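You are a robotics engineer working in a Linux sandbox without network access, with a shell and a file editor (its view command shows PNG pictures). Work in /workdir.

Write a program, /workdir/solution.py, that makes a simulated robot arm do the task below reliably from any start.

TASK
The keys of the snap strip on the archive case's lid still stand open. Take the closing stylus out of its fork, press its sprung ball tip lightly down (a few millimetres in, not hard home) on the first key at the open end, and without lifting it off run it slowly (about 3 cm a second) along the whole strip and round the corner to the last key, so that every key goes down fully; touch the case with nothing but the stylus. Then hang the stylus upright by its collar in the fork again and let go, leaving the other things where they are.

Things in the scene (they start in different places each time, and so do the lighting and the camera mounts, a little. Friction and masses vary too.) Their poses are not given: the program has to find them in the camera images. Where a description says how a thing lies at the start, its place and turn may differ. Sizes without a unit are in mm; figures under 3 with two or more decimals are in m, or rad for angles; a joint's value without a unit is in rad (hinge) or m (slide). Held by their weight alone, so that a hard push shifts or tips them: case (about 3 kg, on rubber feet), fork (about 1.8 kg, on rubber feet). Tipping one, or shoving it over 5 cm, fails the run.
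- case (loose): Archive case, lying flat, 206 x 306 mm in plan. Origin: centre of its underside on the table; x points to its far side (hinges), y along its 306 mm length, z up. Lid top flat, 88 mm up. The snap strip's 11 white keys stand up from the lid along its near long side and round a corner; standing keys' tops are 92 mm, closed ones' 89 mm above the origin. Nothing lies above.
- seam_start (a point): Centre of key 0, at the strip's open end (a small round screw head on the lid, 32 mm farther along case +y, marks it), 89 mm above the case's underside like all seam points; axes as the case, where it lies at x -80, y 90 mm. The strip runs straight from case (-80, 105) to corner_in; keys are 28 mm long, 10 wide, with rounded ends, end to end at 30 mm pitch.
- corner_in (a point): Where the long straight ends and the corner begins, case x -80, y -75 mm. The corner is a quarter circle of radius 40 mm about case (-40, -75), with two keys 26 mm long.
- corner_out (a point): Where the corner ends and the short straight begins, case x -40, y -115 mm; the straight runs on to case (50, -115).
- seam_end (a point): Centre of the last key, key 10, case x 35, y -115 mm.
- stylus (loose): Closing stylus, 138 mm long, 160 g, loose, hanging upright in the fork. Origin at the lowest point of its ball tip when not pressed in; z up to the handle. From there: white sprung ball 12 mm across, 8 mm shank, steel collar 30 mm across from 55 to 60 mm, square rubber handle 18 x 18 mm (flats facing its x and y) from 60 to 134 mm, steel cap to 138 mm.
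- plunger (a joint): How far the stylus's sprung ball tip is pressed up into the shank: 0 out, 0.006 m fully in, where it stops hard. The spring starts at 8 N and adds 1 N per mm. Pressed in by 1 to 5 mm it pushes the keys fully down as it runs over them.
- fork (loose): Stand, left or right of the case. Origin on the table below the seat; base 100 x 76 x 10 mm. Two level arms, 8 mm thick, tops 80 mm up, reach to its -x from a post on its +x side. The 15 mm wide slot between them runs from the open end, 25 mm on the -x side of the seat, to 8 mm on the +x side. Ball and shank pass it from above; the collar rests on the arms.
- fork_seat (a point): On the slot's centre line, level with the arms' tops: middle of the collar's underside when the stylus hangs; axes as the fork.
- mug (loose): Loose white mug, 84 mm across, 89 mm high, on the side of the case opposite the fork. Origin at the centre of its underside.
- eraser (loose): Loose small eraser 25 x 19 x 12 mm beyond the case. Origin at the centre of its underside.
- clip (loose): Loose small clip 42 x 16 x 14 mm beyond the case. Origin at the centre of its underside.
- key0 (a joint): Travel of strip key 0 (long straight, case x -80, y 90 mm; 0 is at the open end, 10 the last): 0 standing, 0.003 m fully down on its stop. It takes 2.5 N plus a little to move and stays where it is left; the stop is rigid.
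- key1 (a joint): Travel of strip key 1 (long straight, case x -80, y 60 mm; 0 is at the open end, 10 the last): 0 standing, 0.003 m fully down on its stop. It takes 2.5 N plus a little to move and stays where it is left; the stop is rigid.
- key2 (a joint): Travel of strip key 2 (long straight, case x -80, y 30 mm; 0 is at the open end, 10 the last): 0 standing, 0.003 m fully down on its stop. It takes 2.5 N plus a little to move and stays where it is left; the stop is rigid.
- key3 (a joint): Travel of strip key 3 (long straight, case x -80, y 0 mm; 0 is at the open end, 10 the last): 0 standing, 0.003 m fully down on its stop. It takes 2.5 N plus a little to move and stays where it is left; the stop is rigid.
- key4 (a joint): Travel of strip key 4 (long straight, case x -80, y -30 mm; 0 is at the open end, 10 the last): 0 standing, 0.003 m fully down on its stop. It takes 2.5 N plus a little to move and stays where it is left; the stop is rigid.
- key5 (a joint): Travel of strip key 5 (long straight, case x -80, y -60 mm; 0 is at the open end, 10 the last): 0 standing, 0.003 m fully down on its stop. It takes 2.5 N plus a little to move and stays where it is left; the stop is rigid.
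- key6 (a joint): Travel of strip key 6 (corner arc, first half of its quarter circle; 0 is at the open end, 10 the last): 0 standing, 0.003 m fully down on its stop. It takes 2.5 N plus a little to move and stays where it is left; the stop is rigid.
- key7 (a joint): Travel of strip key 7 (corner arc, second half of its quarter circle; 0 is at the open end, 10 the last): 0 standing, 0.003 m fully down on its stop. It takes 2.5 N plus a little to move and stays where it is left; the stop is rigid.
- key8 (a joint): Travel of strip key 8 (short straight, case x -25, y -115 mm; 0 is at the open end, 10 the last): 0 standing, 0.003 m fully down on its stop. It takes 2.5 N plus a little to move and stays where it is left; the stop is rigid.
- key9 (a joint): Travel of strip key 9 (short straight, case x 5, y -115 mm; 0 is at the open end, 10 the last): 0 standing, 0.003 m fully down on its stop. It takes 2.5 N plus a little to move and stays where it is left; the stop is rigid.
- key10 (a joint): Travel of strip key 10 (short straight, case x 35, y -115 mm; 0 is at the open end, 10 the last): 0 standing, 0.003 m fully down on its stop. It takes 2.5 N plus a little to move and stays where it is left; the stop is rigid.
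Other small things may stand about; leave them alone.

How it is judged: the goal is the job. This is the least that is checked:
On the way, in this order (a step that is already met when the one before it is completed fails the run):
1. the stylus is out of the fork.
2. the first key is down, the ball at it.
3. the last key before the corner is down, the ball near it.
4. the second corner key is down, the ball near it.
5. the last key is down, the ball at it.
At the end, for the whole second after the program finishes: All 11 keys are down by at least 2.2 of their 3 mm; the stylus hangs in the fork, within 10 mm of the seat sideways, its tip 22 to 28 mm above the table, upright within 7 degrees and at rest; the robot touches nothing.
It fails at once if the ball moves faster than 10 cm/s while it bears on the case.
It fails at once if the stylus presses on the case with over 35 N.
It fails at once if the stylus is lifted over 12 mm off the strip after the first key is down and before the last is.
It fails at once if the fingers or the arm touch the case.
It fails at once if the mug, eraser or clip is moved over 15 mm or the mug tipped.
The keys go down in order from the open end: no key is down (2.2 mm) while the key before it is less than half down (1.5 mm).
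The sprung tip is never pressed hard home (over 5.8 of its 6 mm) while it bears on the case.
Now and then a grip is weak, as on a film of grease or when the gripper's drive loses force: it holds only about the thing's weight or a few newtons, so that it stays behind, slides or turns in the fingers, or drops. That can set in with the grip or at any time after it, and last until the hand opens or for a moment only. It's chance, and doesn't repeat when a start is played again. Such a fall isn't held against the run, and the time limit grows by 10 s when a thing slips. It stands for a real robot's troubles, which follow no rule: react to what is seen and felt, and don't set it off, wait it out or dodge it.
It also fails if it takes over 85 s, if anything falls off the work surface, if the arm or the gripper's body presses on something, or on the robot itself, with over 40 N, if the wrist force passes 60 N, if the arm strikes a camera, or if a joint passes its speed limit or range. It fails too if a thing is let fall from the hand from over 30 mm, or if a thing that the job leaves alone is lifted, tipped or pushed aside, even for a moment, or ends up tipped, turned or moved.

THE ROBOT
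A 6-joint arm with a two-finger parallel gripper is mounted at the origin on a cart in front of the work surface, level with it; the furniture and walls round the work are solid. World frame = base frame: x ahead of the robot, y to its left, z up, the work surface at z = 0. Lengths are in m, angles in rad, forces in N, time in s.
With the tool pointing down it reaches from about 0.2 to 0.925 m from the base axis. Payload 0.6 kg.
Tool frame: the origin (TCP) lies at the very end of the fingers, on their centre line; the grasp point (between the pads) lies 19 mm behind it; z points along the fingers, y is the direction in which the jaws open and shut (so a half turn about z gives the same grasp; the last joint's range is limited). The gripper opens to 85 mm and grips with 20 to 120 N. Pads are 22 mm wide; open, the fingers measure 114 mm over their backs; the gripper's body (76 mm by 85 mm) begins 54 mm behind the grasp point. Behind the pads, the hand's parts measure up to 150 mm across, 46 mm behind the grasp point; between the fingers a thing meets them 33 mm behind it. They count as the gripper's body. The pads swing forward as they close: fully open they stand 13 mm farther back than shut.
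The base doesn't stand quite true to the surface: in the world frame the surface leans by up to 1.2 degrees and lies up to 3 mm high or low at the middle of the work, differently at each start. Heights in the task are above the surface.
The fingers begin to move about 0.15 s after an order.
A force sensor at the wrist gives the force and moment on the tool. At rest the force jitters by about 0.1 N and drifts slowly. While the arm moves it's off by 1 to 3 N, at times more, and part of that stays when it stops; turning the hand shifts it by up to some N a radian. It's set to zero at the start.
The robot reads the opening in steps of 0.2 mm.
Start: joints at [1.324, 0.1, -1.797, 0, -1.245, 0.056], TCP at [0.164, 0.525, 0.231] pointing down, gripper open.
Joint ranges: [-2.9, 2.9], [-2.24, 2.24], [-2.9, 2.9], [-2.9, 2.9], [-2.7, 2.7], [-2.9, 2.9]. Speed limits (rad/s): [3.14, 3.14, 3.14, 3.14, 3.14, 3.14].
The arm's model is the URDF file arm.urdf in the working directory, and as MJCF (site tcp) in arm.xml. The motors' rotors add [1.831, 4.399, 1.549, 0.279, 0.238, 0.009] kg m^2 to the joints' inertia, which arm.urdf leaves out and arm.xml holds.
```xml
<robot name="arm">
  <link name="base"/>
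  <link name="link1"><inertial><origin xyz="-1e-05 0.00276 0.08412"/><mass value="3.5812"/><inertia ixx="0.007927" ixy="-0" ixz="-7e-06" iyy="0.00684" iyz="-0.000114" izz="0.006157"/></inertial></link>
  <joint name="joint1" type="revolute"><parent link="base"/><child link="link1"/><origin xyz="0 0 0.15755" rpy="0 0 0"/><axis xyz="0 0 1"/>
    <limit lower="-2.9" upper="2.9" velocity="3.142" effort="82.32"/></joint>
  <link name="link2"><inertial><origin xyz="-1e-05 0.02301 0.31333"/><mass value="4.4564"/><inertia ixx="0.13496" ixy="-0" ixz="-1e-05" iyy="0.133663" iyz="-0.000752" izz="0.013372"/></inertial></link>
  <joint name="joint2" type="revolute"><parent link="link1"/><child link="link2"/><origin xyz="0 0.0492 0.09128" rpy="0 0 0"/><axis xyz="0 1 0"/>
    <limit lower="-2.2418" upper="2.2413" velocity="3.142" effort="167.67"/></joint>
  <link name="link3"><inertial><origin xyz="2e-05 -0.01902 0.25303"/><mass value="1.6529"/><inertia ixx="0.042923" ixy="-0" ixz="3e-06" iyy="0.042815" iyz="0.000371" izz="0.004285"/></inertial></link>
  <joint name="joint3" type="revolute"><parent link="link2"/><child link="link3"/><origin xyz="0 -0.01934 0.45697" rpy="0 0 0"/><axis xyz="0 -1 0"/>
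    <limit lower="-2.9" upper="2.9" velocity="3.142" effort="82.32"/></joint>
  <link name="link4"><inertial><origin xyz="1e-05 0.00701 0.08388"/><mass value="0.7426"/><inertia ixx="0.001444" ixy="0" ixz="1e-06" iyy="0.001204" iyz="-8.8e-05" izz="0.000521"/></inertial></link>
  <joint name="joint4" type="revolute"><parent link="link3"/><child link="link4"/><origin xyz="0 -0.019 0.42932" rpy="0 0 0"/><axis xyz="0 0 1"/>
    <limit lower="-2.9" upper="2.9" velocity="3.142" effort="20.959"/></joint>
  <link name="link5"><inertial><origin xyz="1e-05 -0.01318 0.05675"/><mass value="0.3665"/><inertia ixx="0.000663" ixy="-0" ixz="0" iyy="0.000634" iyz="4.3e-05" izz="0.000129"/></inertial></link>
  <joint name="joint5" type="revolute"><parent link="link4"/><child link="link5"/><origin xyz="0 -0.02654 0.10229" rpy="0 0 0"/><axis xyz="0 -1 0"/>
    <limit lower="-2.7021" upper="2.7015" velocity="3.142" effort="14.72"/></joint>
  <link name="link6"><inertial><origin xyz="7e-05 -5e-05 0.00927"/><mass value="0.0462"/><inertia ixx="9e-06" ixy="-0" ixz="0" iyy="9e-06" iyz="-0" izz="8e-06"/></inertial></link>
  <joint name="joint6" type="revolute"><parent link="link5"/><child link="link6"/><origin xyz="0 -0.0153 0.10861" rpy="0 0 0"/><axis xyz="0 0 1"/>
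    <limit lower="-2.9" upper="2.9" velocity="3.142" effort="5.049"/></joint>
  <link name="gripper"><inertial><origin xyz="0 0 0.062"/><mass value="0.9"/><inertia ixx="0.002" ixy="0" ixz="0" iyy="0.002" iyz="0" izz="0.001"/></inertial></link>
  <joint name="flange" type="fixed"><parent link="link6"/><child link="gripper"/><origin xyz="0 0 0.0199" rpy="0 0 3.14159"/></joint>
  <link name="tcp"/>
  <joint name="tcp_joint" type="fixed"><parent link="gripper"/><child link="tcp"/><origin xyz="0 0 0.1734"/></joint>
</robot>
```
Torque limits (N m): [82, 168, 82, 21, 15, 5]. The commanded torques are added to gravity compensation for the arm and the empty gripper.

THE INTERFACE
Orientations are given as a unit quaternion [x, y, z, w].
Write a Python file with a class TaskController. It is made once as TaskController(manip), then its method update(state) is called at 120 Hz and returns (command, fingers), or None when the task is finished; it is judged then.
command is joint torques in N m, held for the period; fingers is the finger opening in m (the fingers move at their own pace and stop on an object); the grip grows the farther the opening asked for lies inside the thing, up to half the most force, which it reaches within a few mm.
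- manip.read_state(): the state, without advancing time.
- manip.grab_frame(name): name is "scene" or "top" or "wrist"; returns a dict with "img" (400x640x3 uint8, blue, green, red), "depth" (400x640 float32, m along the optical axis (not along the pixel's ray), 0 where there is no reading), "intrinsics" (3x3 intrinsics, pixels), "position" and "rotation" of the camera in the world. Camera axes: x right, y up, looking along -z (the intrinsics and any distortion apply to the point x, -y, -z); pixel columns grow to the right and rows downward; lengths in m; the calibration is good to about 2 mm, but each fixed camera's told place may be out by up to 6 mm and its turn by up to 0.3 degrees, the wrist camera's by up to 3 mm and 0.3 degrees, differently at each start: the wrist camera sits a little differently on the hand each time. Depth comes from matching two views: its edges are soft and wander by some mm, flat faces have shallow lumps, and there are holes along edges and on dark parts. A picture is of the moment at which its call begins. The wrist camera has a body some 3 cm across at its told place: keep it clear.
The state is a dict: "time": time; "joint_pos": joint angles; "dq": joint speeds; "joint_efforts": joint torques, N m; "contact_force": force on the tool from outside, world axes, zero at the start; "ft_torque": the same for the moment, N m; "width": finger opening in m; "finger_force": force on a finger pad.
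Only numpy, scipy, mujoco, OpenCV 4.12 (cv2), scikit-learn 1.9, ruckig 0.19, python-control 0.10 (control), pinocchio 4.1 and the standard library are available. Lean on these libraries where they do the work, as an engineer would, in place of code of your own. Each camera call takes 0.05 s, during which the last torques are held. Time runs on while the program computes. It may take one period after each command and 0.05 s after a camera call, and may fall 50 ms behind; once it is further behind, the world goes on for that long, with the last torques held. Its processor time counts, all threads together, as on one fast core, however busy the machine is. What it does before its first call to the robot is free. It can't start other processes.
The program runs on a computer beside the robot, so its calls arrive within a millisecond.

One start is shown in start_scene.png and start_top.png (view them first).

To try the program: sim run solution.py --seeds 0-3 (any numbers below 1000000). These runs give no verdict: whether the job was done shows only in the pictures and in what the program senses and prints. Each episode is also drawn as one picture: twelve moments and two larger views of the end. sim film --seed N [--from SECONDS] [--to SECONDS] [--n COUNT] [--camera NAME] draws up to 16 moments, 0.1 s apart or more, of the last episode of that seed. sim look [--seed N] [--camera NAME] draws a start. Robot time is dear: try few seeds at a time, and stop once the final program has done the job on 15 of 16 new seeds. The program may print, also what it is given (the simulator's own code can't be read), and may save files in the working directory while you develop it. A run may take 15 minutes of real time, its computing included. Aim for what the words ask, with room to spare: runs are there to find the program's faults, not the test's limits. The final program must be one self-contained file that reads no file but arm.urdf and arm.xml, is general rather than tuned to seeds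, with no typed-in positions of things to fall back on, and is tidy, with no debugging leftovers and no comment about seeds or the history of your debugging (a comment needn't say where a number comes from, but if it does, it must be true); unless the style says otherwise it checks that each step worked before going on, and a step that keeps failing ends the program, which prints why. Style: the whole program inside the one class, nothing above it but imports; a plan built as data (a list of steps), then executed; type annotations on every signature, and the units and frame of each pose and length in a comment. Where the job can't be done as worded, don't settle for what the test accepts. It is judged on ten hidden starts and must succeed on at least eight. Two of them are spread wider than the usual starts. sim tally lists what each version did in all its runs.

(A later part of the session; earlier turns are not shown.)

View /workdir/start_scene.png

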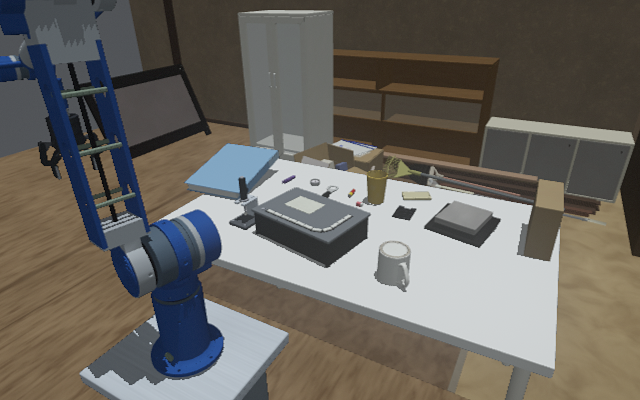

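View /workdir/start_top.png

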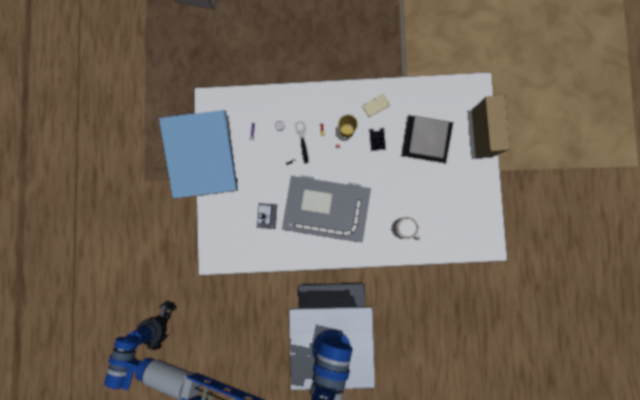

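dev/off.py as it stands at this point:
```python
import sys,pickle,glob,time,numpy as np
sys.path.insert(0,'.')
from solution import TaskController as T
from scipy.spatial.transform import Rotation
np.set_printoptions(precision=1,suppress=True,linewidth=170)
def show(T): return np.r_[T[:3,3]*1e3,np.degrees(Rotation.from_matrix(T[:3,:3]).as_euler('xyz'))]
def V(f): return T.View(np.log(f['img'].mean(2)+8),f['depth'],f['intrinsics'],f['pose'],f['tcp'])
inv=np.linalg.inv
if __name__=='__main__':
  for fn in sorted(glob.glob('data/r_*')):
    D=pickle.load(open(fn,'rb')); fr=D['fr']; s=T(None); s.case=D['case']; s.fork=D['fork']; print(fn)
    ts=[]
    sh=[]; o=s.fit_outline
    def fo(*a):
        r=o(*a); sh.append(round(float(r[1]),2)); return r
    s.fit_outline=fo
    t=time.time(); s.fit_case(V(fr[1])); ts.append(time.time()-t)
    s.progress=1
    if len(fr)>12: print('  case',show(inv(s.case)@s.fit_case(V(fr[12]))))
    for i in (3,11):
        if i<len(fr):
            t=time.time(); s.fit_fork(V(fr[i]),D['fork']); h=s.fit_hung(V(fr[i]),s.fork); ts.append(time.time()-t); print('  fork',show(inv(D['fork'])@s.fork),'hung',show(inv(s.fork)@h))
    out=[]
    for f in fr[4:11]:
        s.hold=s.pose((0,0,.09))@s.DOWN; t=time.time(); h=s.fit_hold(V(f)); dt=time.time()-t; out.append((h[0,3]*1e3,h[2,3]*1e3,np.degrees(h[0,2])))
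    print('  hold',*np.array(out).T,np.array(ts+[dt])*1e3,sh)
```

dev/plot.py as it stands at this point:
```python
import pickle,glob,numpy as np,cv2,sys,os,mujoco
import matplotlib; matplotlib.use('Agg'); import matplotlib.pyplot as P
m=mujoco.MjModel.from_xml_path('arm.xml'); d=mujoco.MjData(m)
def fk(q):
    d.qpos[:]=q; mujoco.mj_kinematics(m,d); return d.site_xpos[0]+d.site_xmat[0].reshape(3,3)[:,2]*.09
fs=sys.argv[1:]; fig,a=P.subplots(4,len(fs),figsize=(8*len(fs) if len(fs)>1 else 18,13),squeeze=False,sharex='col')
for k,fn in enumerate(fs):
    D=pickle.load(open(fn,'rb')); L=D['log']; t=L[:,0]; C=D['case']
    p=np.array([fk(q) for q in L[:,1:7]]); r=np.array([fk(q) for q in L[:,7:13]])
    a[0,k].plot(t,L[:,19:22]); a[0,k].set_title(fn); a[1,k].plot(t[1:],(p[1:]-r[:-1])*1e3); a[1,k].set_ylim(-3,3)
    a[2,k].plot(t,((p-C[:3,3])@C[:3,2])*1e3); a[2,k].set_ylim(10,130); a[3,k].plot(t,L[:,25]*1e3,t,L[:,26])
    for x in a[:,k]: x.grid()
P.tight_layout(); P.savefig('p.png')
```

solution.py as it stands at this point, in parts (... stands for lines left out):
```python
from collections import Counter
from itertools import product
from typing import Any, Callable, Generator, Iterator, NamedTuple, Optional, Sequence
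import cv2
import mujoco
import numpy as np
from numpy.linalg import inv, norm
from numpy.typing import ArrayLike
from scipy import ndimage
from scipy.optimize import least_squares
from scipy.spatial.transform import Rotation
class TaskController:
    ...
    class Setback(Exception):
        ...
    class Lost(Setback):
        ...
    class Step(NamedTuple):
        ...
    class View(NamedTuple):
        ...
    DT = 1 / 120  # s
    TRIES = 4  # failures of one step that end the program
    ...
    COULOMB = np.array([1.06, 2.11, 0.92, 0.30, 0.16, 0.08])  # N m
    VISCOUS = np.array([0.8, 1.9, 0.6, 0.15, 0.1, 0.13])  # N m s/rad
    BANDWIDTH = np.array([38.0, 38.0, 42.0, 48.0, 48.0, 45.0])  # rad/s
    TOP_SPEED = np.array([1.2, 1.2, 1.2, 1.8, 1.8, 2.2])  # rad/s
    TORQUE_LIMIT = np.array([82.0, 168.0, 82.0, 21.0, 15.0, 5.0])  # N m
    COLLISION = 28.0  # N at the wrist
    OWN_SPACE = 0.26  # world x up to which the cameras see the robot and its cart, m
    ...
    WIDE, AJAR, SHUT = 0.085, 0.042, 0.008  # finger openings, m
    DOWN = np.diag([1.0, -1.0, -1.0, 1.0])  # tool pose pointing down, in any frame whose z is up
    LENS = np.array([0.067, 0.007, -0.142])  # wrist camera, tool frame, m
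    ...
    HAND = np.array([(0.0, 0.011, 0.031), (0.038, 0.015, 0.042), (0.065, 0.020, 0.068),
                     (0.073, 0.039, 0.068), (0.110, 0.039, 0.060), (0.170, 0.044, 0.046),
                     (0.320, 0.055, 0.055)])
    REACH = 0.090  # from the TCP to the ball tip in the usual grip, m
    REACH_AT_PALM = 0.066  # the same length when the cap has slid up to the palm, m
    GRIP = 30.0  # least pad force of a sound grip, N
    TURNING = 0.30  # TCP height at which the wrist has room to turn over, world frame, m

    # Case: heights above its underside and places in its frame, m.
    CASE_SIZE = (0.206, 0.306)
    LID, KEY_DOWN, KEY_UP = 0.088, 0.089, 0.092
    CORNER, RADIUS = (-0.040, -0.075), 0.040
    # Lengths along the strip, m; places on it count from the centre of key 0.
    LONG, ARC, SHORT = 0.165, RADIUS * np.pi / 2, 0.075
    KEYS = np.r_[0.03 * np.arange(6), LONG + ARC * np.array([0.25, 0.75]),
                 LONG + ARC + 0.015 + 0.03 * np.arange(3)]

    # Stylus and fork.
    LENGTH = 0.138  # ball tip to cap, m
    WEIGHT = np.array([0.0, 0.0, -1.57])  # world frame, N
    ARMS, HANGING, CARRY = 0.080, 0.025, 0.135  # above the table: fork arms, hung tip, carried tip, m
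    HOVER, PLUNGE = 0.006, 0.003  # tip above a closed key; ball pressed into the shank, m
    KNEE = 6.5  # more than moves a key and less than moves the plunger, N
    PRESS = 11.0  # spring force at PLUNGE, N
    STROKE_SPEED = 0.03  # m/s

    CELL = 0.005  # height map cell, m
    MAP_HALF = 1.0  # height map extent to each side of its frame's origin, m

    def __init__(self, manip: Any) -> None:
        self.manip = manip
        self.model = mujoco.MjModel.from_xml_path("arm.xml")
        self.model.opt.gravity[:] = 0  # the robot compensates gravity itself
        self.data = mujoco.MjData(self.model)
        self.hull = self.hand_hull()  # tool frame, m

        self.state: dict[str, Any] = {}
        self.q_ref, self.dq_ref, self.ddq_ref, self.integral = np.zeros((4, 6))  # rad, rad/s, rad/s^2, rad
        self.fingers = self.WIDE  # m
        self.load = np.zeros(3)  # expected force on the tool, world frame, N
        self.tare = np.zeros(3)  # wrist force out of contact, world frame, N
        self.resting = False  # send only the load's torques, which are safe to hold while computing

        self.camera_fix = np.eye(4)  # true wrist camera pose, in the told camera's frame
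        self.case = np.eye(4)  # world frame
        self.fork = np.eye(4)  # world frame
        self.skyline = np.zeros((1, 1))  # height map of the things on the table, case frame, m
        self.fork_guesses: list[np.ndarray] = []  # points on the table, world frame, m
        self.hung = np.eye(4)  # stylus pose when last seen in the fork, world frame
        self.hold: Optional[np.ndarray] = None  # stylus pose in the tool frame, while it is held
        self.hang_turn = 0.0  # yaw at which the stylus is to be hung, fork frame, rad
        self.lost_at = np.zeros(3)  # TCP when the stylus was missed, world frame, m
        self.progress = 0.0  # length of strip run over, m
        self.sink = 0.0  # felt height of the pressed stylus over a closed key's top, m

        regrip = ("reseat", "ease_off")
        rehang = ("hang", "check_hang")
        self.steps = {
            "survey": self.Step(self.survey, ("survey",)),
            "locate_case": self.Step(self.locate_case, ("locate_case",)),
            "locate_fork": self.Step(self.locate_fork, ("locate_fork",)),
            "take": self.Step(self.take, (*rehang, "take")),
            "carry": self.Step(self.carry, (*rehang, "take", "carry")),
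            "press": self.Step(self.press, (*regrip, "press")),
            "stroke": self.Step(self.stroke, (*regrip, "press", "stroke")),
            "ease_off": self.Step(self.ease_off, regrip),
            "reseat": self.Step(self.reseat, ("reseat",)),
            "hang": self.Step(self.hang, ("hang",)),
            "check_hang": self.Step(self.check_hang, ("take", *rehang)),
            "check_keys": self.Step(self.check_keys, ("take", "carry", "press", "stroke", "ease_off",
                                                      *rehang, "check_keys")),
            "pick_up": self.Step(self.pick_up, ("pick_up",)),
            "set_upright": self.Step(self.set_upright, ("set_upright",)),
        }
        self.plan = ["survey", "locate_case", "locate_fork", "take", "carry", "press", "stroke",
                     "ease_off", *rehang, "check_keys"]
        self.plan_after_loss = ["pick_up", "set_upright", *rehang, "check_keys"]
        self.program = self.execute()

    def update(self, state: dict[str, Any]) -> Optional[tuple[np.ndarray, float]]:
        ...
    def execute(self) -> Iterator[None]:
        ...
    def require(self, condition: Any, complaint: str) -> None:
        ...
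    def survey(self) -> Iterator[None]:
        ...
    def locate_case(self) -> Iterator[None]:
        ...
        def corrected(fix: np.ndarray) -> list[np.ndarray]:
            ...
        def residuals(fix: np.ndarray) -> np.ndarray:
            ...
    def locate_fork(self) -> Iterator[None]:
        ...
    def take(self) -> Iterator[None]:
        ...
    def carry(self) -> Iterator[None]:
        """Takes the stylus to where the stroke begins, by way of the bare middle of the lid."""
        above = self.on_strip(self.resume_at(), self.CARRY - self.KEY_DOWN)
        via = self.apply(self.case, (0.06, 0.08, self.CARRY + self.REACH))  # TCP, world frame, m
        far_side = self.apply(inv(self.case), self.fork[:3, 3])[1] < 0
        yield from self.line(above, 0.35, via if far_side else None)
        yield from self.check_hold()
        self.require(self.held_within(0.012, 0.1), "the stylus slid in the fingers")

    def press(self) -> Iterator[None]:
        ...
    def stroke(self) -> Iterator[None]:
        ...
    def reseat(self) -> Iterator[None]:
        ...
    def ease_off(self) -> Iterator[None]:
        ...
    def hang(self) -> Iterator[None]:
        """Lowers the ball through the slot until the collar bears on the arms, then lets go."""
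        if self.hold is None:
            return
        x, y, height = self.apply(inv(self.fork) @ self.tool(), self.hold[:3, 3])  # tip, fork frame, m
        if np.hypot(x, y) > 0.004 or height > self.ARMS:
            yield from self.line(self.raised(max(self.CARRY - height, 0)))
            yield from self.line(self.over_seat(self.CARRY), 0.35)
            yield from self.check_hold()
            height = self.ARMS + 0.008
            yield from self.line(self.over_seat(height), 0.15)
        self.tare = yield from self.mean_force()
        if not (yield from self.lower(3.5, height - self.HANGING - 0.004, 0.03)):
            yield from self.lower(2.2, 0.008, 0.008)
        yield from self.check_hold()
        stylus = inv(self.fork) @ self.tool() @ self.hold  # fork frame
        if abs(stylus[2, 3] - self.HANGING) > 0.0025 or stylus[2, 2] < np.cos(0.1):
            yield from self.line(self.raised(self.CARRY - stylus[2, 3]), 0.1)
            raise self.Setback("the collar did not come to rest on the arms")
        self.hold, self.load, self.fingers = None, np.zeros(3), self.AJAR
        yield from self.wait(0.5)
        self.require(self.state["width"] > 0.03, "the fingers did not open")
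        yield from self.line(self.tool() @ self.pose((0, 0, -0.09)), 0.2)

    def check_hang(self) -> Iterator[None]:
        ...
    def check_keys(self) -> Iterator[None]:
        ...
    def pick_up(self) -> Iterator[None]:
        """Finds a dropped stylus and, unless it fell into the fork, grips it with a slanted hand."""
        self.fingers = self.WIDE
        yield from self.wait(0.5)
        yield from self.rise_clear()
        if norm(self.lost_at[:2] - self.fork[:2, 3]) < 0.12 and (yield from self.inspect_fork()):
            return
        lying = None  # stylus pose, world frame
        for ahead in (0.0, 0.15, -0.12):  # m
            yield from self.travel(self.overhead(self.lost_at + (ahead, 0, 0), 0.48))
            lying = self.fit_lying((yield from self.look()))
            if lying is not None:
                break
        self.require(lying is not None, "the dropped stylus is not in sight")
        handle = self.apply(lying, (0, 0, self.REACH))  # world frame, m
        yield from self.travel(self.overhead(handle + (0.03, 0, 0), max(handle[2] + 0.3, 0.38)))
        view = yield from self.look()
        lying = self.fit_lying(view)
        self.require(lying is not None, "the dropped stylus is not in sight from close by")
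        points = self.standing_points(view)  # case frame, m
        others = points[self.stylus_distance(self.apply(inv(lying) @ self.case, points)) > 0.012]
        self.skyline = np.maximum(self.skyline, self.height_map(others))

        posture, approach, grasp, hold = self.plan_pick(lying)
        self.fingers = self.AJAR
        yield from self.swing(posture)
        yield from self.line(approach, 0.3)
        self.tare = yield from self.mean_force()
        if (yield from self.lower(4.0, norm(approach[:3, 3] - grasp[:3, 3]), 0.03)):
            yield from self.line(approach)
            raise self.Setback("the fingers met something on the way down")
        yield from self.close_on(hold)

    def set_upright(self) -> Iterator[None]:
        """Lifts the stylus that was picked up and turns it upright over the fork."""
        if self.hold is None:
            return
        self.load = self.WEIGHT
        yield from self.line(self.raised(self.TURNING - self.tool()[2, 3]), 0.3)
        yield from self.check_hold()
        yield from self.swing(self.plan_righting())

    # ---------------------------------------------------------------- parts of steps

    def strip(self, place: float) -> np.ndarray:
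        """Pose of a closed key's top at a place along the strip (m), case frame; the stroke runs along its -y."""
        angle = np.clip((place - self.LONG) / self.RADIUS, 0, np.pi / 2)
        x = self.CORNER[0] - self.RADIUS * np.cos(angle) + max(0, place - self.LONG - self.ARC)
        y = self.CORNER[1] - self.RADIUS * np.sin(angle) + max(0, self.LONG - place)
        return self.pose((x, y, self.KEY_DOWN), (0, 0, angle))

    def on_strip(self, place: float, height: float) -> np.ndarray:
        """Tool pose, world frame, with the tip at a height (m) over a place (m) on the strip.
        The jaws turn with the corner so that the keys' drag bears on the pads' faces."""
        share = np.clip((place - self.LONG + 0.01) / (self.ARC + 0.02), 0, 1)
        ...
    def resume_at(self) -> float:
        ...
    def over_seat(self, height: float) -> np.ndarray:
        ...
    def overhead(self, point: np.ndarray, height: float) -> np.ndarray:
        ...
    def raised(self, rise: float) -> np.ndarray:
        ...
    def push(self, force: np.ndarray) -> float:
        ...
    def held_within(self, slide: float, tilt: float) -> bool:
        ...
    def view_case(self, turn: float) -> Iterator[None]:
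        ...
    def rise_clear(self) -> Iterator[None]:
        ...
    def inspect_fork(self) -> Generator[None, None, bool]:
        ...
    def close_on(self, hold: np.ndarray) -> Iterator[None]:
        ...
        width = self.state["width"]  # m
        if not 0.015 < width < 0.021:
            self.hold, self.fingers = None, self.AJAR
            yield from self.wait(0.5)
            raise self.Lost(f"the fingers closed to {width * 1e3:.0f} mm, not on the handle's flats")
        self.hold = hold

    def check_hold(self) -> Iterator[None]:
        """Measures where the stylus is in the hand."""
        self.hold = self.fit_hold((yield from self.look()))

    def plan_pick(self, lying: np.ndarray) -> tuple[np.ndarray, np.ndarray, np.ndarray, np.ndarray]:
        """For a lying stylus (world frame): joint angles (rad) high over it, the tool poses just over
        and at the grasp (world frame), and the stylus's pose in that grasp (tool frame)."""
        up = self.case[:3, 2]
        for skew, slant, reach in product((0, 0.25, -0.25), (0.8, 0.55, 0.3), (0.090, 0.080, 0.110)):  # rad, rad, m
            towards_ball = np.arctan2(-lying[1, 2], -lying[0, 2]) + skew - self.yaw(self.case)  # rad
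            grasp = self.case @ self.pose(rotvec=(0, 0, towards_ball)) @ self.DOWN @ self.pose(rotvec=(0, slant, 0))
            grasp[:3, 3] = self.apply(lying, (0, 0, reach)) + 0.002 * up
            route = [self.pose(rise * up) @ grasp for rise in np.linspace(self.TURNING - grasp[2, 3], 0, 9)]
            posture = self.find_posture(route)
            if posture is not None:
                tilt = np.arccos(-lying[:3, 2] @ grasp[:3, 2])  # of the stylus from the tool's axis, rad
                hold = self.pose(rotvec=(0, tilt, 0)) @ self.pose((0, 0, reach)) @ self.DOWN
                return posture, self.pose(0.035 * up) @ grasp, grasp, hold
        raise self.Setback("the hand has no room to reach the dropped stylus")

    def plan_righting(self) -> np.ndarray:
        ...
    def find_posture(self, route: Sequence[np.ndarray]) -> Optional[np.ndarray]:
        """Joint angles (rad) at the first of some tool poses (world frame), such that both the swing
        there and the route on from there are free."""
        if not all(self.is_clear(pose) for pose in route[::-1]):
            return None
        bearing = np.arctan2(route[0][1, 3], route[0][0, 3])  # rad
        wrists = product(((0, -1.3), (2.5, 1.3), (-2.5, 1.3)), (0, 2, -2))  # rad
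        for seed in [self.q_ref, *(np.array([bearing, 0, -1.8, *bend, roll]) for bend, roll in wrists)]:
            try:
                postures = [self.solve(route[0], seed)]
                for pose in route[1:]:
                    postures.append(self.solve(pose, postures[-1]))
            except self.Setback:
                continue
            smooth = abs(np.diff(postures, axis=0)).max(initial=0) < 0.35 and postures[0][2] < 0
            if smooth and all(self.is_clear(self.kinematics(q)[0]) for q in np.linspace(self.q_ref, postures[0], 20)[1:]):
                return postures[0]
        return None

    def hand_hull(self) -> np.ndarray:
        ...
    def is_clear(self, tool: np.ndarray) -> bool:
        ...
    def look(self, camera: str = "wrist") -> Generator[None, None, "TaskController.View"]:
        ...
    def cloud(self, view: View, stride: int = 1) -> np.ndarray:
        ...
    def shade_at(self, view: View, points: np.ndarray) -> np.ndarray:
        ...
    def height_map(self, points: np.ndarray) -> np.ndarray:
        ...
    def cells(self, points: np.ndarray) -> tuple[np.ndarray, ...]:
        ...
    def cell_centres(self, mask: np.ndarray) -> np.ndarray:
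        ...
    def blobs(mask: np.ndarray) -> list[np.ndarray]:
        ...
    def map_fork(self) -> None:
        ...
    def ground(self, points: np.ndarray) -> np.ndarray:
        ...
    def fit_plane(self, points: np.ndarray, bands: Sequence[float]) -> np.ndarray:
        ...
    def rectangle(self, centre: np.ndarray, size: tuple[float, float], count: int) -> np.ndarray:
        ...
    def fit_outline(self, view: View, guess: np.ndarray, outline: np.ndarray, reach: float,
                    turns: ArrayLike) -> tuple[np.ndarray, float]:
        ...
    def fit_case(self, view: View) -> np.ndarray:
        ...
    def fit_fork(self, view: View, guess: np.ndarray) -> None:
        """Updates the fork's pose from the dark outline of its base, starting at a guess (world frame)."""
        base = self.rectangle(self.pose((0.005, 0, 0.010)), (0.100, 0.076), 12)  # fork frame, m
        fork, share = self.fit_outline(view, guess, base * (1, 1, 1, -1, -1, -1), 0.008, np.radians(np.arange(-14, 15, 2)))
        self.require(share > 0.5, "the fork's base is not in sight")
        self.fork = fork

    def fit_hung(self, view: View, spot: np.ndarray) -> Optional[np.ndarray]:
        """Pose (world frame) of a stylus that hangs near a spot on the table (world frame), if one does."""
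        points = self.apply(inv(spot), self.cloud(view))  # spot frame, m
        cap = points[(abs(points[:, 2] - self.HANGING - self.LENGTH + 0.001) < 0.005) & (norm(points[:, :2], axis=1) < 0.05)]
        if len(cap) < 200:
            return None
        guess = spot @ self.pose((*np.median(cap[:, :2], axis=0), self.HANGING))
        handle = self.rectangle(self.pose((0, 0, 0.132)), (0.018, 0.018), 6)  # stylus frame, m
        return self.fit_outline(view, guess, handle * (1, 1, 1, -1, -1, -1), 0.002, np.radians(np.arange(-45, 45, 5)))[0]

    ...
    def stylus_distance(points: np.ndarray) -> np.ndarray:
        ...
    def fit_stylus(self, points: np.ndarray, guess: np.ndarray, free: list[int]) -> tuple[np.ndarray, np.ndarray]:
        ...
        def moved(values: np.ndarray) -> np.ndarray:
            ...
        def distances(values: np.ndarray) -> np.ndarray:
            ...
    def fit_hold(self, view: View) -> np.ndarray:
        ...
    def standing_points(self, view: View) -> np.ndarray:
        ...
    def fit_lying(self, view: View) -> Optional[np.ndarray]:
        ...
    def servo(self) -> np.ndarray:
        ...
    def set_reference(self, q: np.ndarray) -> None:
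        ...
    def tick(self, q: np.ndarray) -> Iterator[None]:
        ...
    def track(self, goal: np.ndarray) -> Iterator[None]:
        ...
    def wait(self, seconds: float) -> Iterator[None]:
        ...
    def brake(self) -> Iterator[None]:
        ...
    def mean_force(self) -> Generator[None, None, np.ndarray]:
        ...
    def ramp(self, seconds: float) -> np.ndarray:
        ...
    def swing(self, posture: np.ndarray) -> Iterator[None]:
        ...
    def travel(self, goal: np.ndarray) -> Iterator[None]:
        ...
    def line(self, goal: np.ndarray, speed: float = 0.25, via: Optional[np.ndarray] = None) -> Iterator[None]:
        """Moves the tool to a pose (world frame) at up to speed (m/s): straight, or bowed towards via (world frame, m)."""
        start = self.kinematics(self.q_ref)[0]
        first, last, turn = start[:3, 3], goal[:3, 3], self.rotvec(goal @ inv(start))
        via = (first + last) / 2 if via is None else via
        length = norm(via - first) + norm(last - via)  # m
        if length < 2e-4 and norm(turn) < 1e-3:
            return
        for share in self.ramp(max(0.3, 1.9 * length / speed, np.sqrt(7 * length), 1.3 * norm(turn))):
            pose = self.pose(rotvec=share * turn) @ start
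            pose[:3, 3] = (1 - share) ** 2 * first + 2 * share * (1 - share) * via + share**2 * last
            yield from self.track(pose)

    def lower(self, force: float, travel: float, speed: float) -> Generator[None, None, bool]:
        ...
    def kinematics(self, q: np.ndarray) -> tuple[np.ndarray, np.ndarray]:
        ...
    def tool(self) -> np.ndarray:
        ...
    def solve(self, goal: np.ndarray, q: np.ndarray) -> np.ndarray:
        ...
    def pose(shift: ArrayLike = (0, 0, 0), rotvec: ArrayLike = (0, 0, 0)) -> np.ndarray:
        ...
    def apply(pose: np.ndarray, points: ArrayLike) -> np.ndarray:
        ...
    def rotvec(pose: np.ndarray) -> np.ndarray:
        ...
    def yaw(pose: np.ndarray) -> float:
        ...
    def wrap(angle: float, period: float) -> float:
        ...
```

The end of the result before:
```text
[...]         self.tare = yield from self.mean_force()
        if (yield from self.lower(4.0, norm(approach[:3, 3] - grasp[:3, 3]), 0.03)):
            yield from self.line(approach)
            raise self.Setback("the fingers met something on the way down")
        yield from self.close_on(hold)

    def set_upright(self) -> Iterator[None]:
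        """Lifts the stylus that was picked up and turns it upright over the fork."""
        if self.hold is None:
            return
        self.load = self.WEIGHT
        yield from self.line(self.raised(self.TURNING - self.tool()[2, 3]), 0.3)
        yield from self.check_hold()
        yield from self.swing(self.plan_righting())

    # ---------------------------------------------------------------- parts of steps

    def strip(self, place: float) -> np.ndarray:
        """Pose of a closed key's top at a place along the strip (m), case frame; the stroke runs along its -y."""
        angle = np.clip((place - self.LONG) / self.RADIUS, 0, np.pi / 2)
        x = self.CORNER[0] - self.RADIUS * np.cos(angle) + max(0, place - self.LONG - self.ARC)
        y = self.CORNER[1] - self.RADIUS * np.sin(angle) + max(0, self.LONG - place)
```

```bash
cd /workdir; cat > dev/a9.py <<'E'
import sys; sys.path.insert(0,'dev')
from off import *
import matplotlib; matplotlib.use('Agg'); import matplotlib.pyplot as P
D=pickle.load(open('data/dlid_216084354.pkl','rb')); s=T(None); s.case=D['case']; s.skyline=D['sky']; s.fork=D['fork']
f=D['fr'][7]; l=inv(s.case)@s.fit_lying(V(f)); a=s.apply(l,[(0,0,0),(0,0,.06),(0,0,.138)]); print(a*1e3)
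fig,ax=P.subplots(1,2,figsize=(18,8)); ax[0].imshow(f['img'][...,::-1]); ax[1].imshow(s.skyline.T,origin='lower',extent=(-1,1,-1,1),vmax=.1); ax[1].plot(a[:,0],a[:,1],'r.-'); ax[1].axis((-.3,.3,-.1,.5)); P.savefig('p.png')
E
python dev/a9.py
```

View /workdir/p.png

```text
[[-79.6 288.1  18.8]
 [-70.3 228.9  14.4]
 [-58.2 152.1   8.6]]
```

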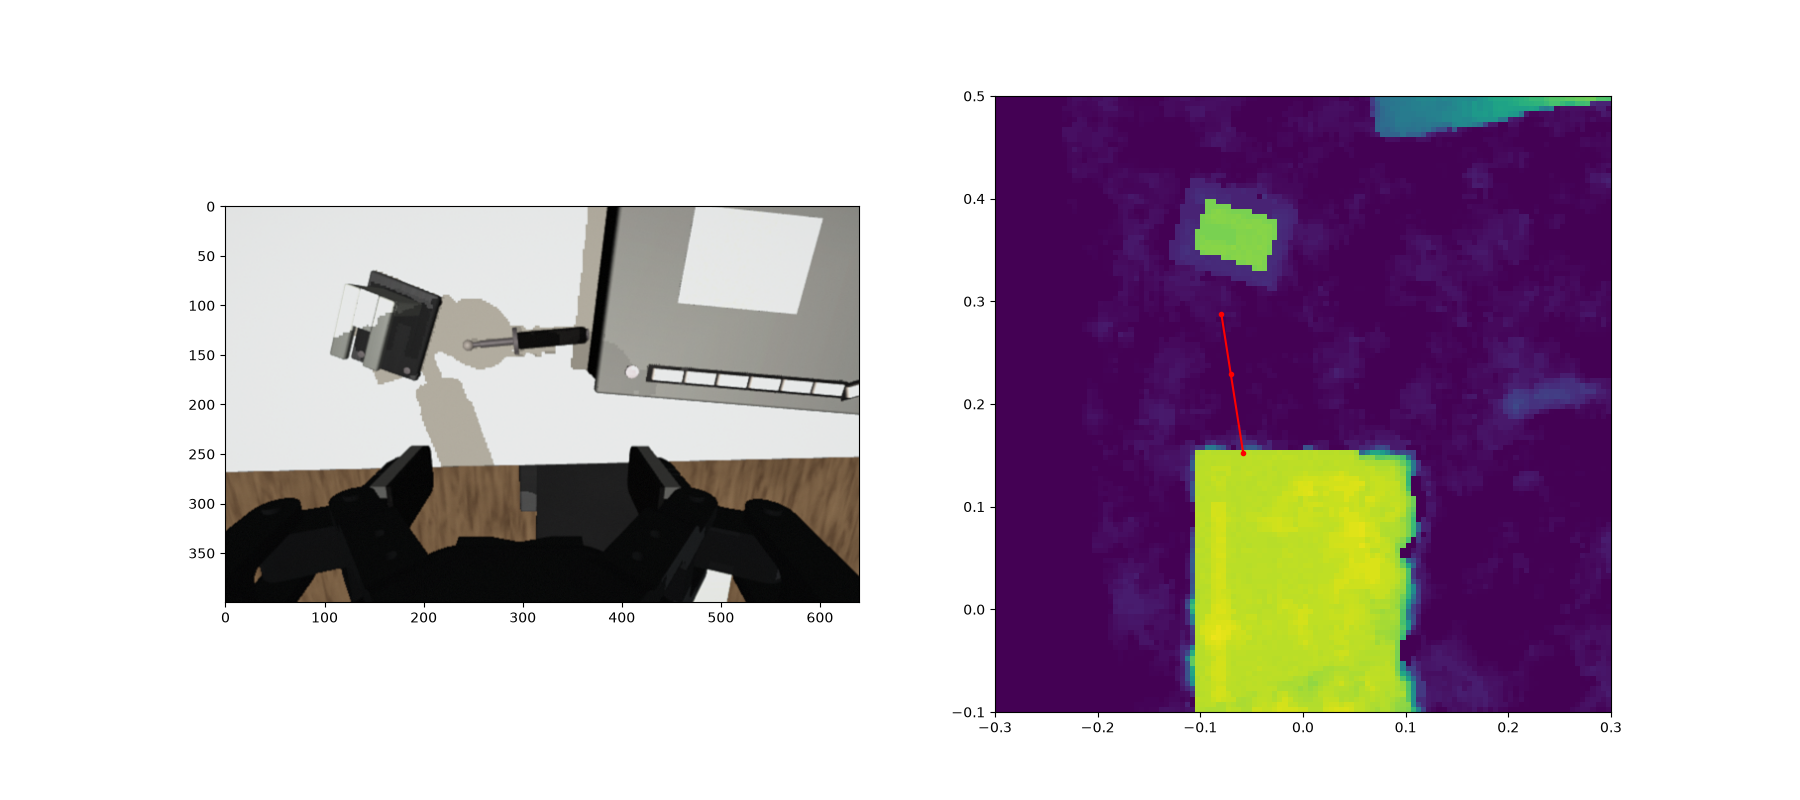

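```bash
cd /workdir; sed -i 's/product((0, 0.25, -0.25), (0.8, 0.55, 0.3), (0.090, 0.080, 0.110)):  # rad, rad, m/product(skews, slants, reaches):/' solution.py
python - <<'E'
s=open('solution.py').read()
s=s.replace('''        for skew, slant, reach in product(skews''','''        skews, slants = (0, 0.25, -0.25), (0.8, 0.55, 0.3, 0.12)  # off the stylus's bearing; off the vertical, rad
        reaches = (0.090, 0.076, 0.110)  # from the ball tip, m
        for skew, slant, reach in product(skews''')
open('solution.py','w').write(s)
E
cat > dev/mc.py <<'E'
import sys; sys.path.insert(0,'dev')
from off import *
from collections import Counter
rng=np.random.default_rng(0); C=Counter(); tm=[]
def attempt(s,l):
    s.q_ref=s.solve(s.overhead(s.apply(l,(0,0,.09)),.38),np.array([0,0,-1.8,0,-1.3,0.]))
    try: po,ap,g,h=s.plan_pick(l)
    except s.Setback: return 'noroom'
    s.q_ref=po; s.hold=h; tilt=round(np.degrees(np.arccos(-h[2,2])))
    try: s.plan_righting()
    except s.Setback: return 'noright%d'%tilt
    return 'ok%d'%tilt
D=pickle.load(open('data/dlid_216084354.pkl','rb')); s=T(None); s.case=D['case']; s.skyline=D['sky']; s.fork=D['fork']
print(attempt(s,s.fit_lying(V(D['fr'][7]))),s.hang_turn)
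for fn in sorted(glob.glob('data/[dwp]*_21*.pkl'))[::2]:
    D=pickle.load(open(fn,'rb'))
    if not isinstance(D,dict): continue
    s=T(None); s.case=D['case']; s.skyline=D['sky']; s.fork=D['fork']; s.map_fork(); F=(inv(s.case)@s.fork)[:3,3]; n=0
    while n<14:
        u=rng.random(); c=F*u+(1-u)*np.array([-.03,0,0])+np.r_[rng.normal(0,.05,2),0]; a=rng.uniform(-np.pi,np.pi); c[2]=0
        l=s.pose(c+(0,0,.012),(0,0,a))@s.pose(rotvec=(0,np.pi/2+.077,0))@s.pose((0,0,-.09)); g=s.ground(s.apply(l,np.linspace((0,0,0),(0,0,.138),12)))
        if np.ptp(g)>0 or s.apply(s.case,c)[0]<.34: continue
        l[2,3]+=g[0]; n+=1; t=time.time(); C[attempt(s,s.case@l)]+=1; tm.append(time.time()-t)
print(C,max(tm),np.mean(tm))
E
OMP_NUM_THREADS=1 python dev/mc.py
```

```text
noroom 0.0
Counter({'ok49': 69, 'noroom': 18, 'ok63': 15, 'ok50': 3, 'ok88': 3, 'ok77': 3, 'ok78': 1}) 0.2670016288757324 0.035925860915865214
```

```bash
cd /workdir; python - <<'E'
s=open('solution.py').read()
def rep(a,b):
    global s
    assert s.count(a)==1,a
    s=s.replace(a,b)
rep('''        skews, slants = (0, 0.25, -0.25), (0.8, 0.55, 0.3, 0.12)  # off the stylus's bearing; off the vertical, rad
''','''        skews = (0, 0.25, -0.25)  # off the stylus's bearing, rad
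        slants = (0.8, 0.55, 0.3, 0.0, -0.3)  # off the vertical towards the cap, rad
''')
rep('''self.Step(self.set_upright, ("set_upright",)),
''','''self.Step(self.set_upright, ("lay_on_lid", "pick_up", "set_upright")),
            "lay_on_lid": self.Step(self.lay_on_lid, ("lay_on_lid",)),
''')
rep('''        yield from self.swing(self.plan_righting())
''','''        yield from self.swing(self.plan_righting())

    def lay_on_lid(self) -> Iterator[None]:
        """Lays a stylus that was gripped at a poor angle on the bare lid, where there is room all round."""
        stylus = inv(self.case) @ self.tool() @ self.hold  # case frame
        self.require(abs(stylus[2, 2]) < 0.2, "the stylus is not held level enough to be laid down")
        shift = (0.015, 0.02, self.LID + 0.023) - self.apply(stylus, (0, 0, 0.06))  # of the collar, case frame, m
        over_lid = self.pose(self.case[:3, :3] @ shift) @ self.tool()  # world frame
        yield from self.line(self.pose(0.06 * self.case[:3, 2]) @ over_lid, 0.35)
        yield from self.line(over_lid, 0.09)
        self.tare = yield from self.mean_force()
        yield from self.lower(1.5, 0.009, 0.01)
        yield from self.let_go()
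        self.lost_at = self.tool()[:3, 3]
''')
rep('''        self.hold, self.load, self.fingers = None, np.zeros(3), self.AJAR
        yield from self.wait(0.5)
        self.require(self.state["width"] > 0.03, "the fingers did not open")
        yield from self.line(self.tool() @ self.pose((0, 0, -0.09)), 0.2)
''','''        yield from self.let_go()
''')
rep('''    def check_hold(self)''','''    def let_go(self) -> Iterator[None]:
        """Opens the fingers and backs the hand away along them."""
        self.hold, self.load, self.fingers = None, np.zeros(3), self.AJAR
        yield from self.wait(0.5)
        self.require(self.state["width"] > 0.03, "the fingers did not open")
        yield from self.line(self.tool() @ self.pose((0, 0, -0.09)), 0.2)

    def check_hold(self)''')
rep('''        self.fingers = self.WIDE
        yield from self.wait(0.5)
        yield from self.rise_clear()
''','''        self.fingers = self.WIDE
        yield from self.wait(0.3)
        yield from self.rise_clear()
''')
rep("LONG, ARC, SHORT = 0.165, RADIUS * np.pi / 2, 0.075","LONG, ARC = 0.165, RADIUS * np.pi / 2")
rep('''        """Takes the stylus to where the stroke begins, by way of the bare middle of the lid."""''','''        """Takes the stylus to where the stroke begins, over the bare lid rather than along the open keys."""''')
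rep('''        far_side = self.apply(inv(self.case), self.fork[:3, 3])[1] < 0
        yield from self.line(above, 0.35, via if far_side else None)''','''        from_closed_end = self.apply(inv(self.case), self.fork[:3, 3])[1] < 0
        yield from self.line(above, 0.35, via if from_closed_end else None)''')
rep('''            if smooth and all(self.is_clear(self.kinematics(q)[0]) for q in np.linspace(self.q_ref, postures[0], 20)[1:]):
''','''            way = np.linspace(self.q_ref, postures[0], 20)[1:]  # rad
            if smooth and all(self.is_clear(self.kinematics(q)[0]) for q in way):
''')
rep('''        fork, share = self.fit_outline(view, guess, base * (1, 1, 1, -1, -1, -1), 0.008, np.radians(np.arange(-14, 15, 2)))
''','''        fork, share = self.fit_outline(view, guess, base * self.INWARD, 0.008, np.radians(np.arange(-14, 15, 2)))
''')
rep("handle * (1, 1, 1, -1, -1, -1)","handle * self.INWARD")
rep('''    CELL = 0.005''','''    INWARD = np.array([1, 1, 1, -1, -1, -1])  # turns an outline's normals round, for a dark thing on a light ground
    CELL = 0.005''')
rep('''        cap = points[(abs(points[:, 2] - self.HANGING - self.LENGTH + 0.001) < 0.005) & (norm(points[:, :2], axis=1) < 0.05)]
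''','''        at_cap_height = abs(points[:, 2] - self.HANGING - self.LENGTH + 0.001) < 0.005
        cap = points[at_cap_height & (norm(points[:, :2], axis=1) < 0.05)]
''')
rep('''"""Moves the tool to a pose (world frame) at up to speed (m/s): straight, or bowed towards via (world frame, m)."""''','''"""Moves the tool to a pose at about speed (m/s) at most, straight or bowed towards via (m); world frame."""''')
open('solution.py','w').write(s)
E
OMP_NUM_THREADS=1 python dev/mc.py; python dev/mk.py dlid carry 0.55 0 0.4; python dev/mk.py dback hang 1.2 0 0.4; sim run dev/t_dlid.py --seeds 5;  sim run dev/t_dback.py --seeds 1; python dev/plot.py $(ls -tr data/*.pkl | tail -2)
```

View /workdir/p.png

```text
noright94 -0.7853981633974483
Counter({'ok49': 69, 'ok63': 15, 'noright112': 8, 'noroom': 8, 'ok94': 5, 'ok77': 3, 'noright111': 2, 'ok50': 1, 'ok78': 1}) 0.2093183994293213 0.032891028693744113
seed 5: ran (83.45 s, 0.65 s of it while the program computed)
  peaks (forces smoothed over 0.04 s; joint_speed as a share of its limit): {'wrist_N': 10.85, 'joint_speed': 0.65}
  printed:
    11.2 s, carry: the stylus has left the fingers
    20.5 s, set_upright: the arm cannot turn the stylus upright over the fork
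    Keys down by (mm): 0.1 -0.0 0.0 -0.1 -0.1 -0.0 0.0 0.2 0.1 -0.1 -0.1
    46.5 s, check_keys: keys [0, 1, 2, 3, 4, 5, 6, 7, 8, 9, 10] are not down
    56.2 s, press: the ball presses with 6.1 N
    Keys down by (mm): 3.2 3.1 3.0 3.2 2.9 2.8 3.0 3.3 3.1 2.9 2.8
    Done at 81.9 s: all keys are down and the stylus hangs in the fork.
    data/dlid_216328189.pkl survey@0.0 locate_case@0.1 locate_fork@4.6 take@6.3 [0.8 91.4 -0.4] [0.1 91.3 -0.0] carry@10.0 pick_up@11.3 set_upright@18.5 [77.9 -11.2 -78.6] lay_on_lid@20.5 pick_up@25.0 set_upright@32.9 [66.6 62.5 -48.4] hang@36.7 [66.9 62.5 -48.5] [67.0 62.4 -48.6] check_hang@42.8 check_keys@45.0 take@46.7 [0.8 91.1 -0.3] [0.5 91.0 -0.2] carry@51.6 [-0.0 90.9 0.1] press@53.3 reseat@56.2 [0.2 82.4 -0.0] ease_off@56.9 [-0.0 82.5 0.1] press@57.5 stroke@59.7 ease_off@70.2 [-0.1 82.5 0.2] hang@70.8 [-0.2 82.4 0.2] [1.1 82.5 -0.5] check_hang@79.4 check_keys@80.4
seed 5 drawn, picture: /workdir/pics/film_34_5.png
1 run
seed 1: ran (64.05 s, 0.52 s of it while the program computed)
  peaks (forces smoothed over 0.04 s; joint_speed as a share of its limit): {'wrist_N': 11.29, 'joint_speed': 0.85}
  printed:
    26.8 s, hang: the stylus has left the fingers
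    45.0 s, check_hang: there is no free way to the viewpoint
    46.3 s, take: the path needs too fast a joint motion
    Keys down by (mm): 2.9 3.0 3.0 3.0 2.8 3.0 3.0 2.8 2.8 2.8 3.0
    Done at 62.5 s: all keys are down and the stylus hangs in the fork.
    data/dback_216454352.pkl survey@0.0 locate_case@0.1 locate_fork@4.5 take@6.0 [0.0 90.5 0.0] [-0.0 90.5 0.0] carry@9.8 [-0.0 90.5 0.0] press@11.2 stroke@13.9 ease_off@24.5 [0.1 90.5 -0.0] hang@25.0 pick_up@27.2 set_upright@33.9 [65.3 61.2 -48.5] hang@38.5 [65.8 60.9 -48.8] [65.7 60.8 -48.7] check_hang@44.5 take@45.1 hang@46.8 check_hang@46.8 take@50.4 [-0.0 90.5 -0.0] [0.3 90.5 -0.2] hang@54.2 [-0.4 90.4 0.2] [0.5 90.5 -0.2] check_hang@60.1 check_keys@61.1
seed 1 drawn, picture: /workdir/pics/film_35_1.png
1 run
```

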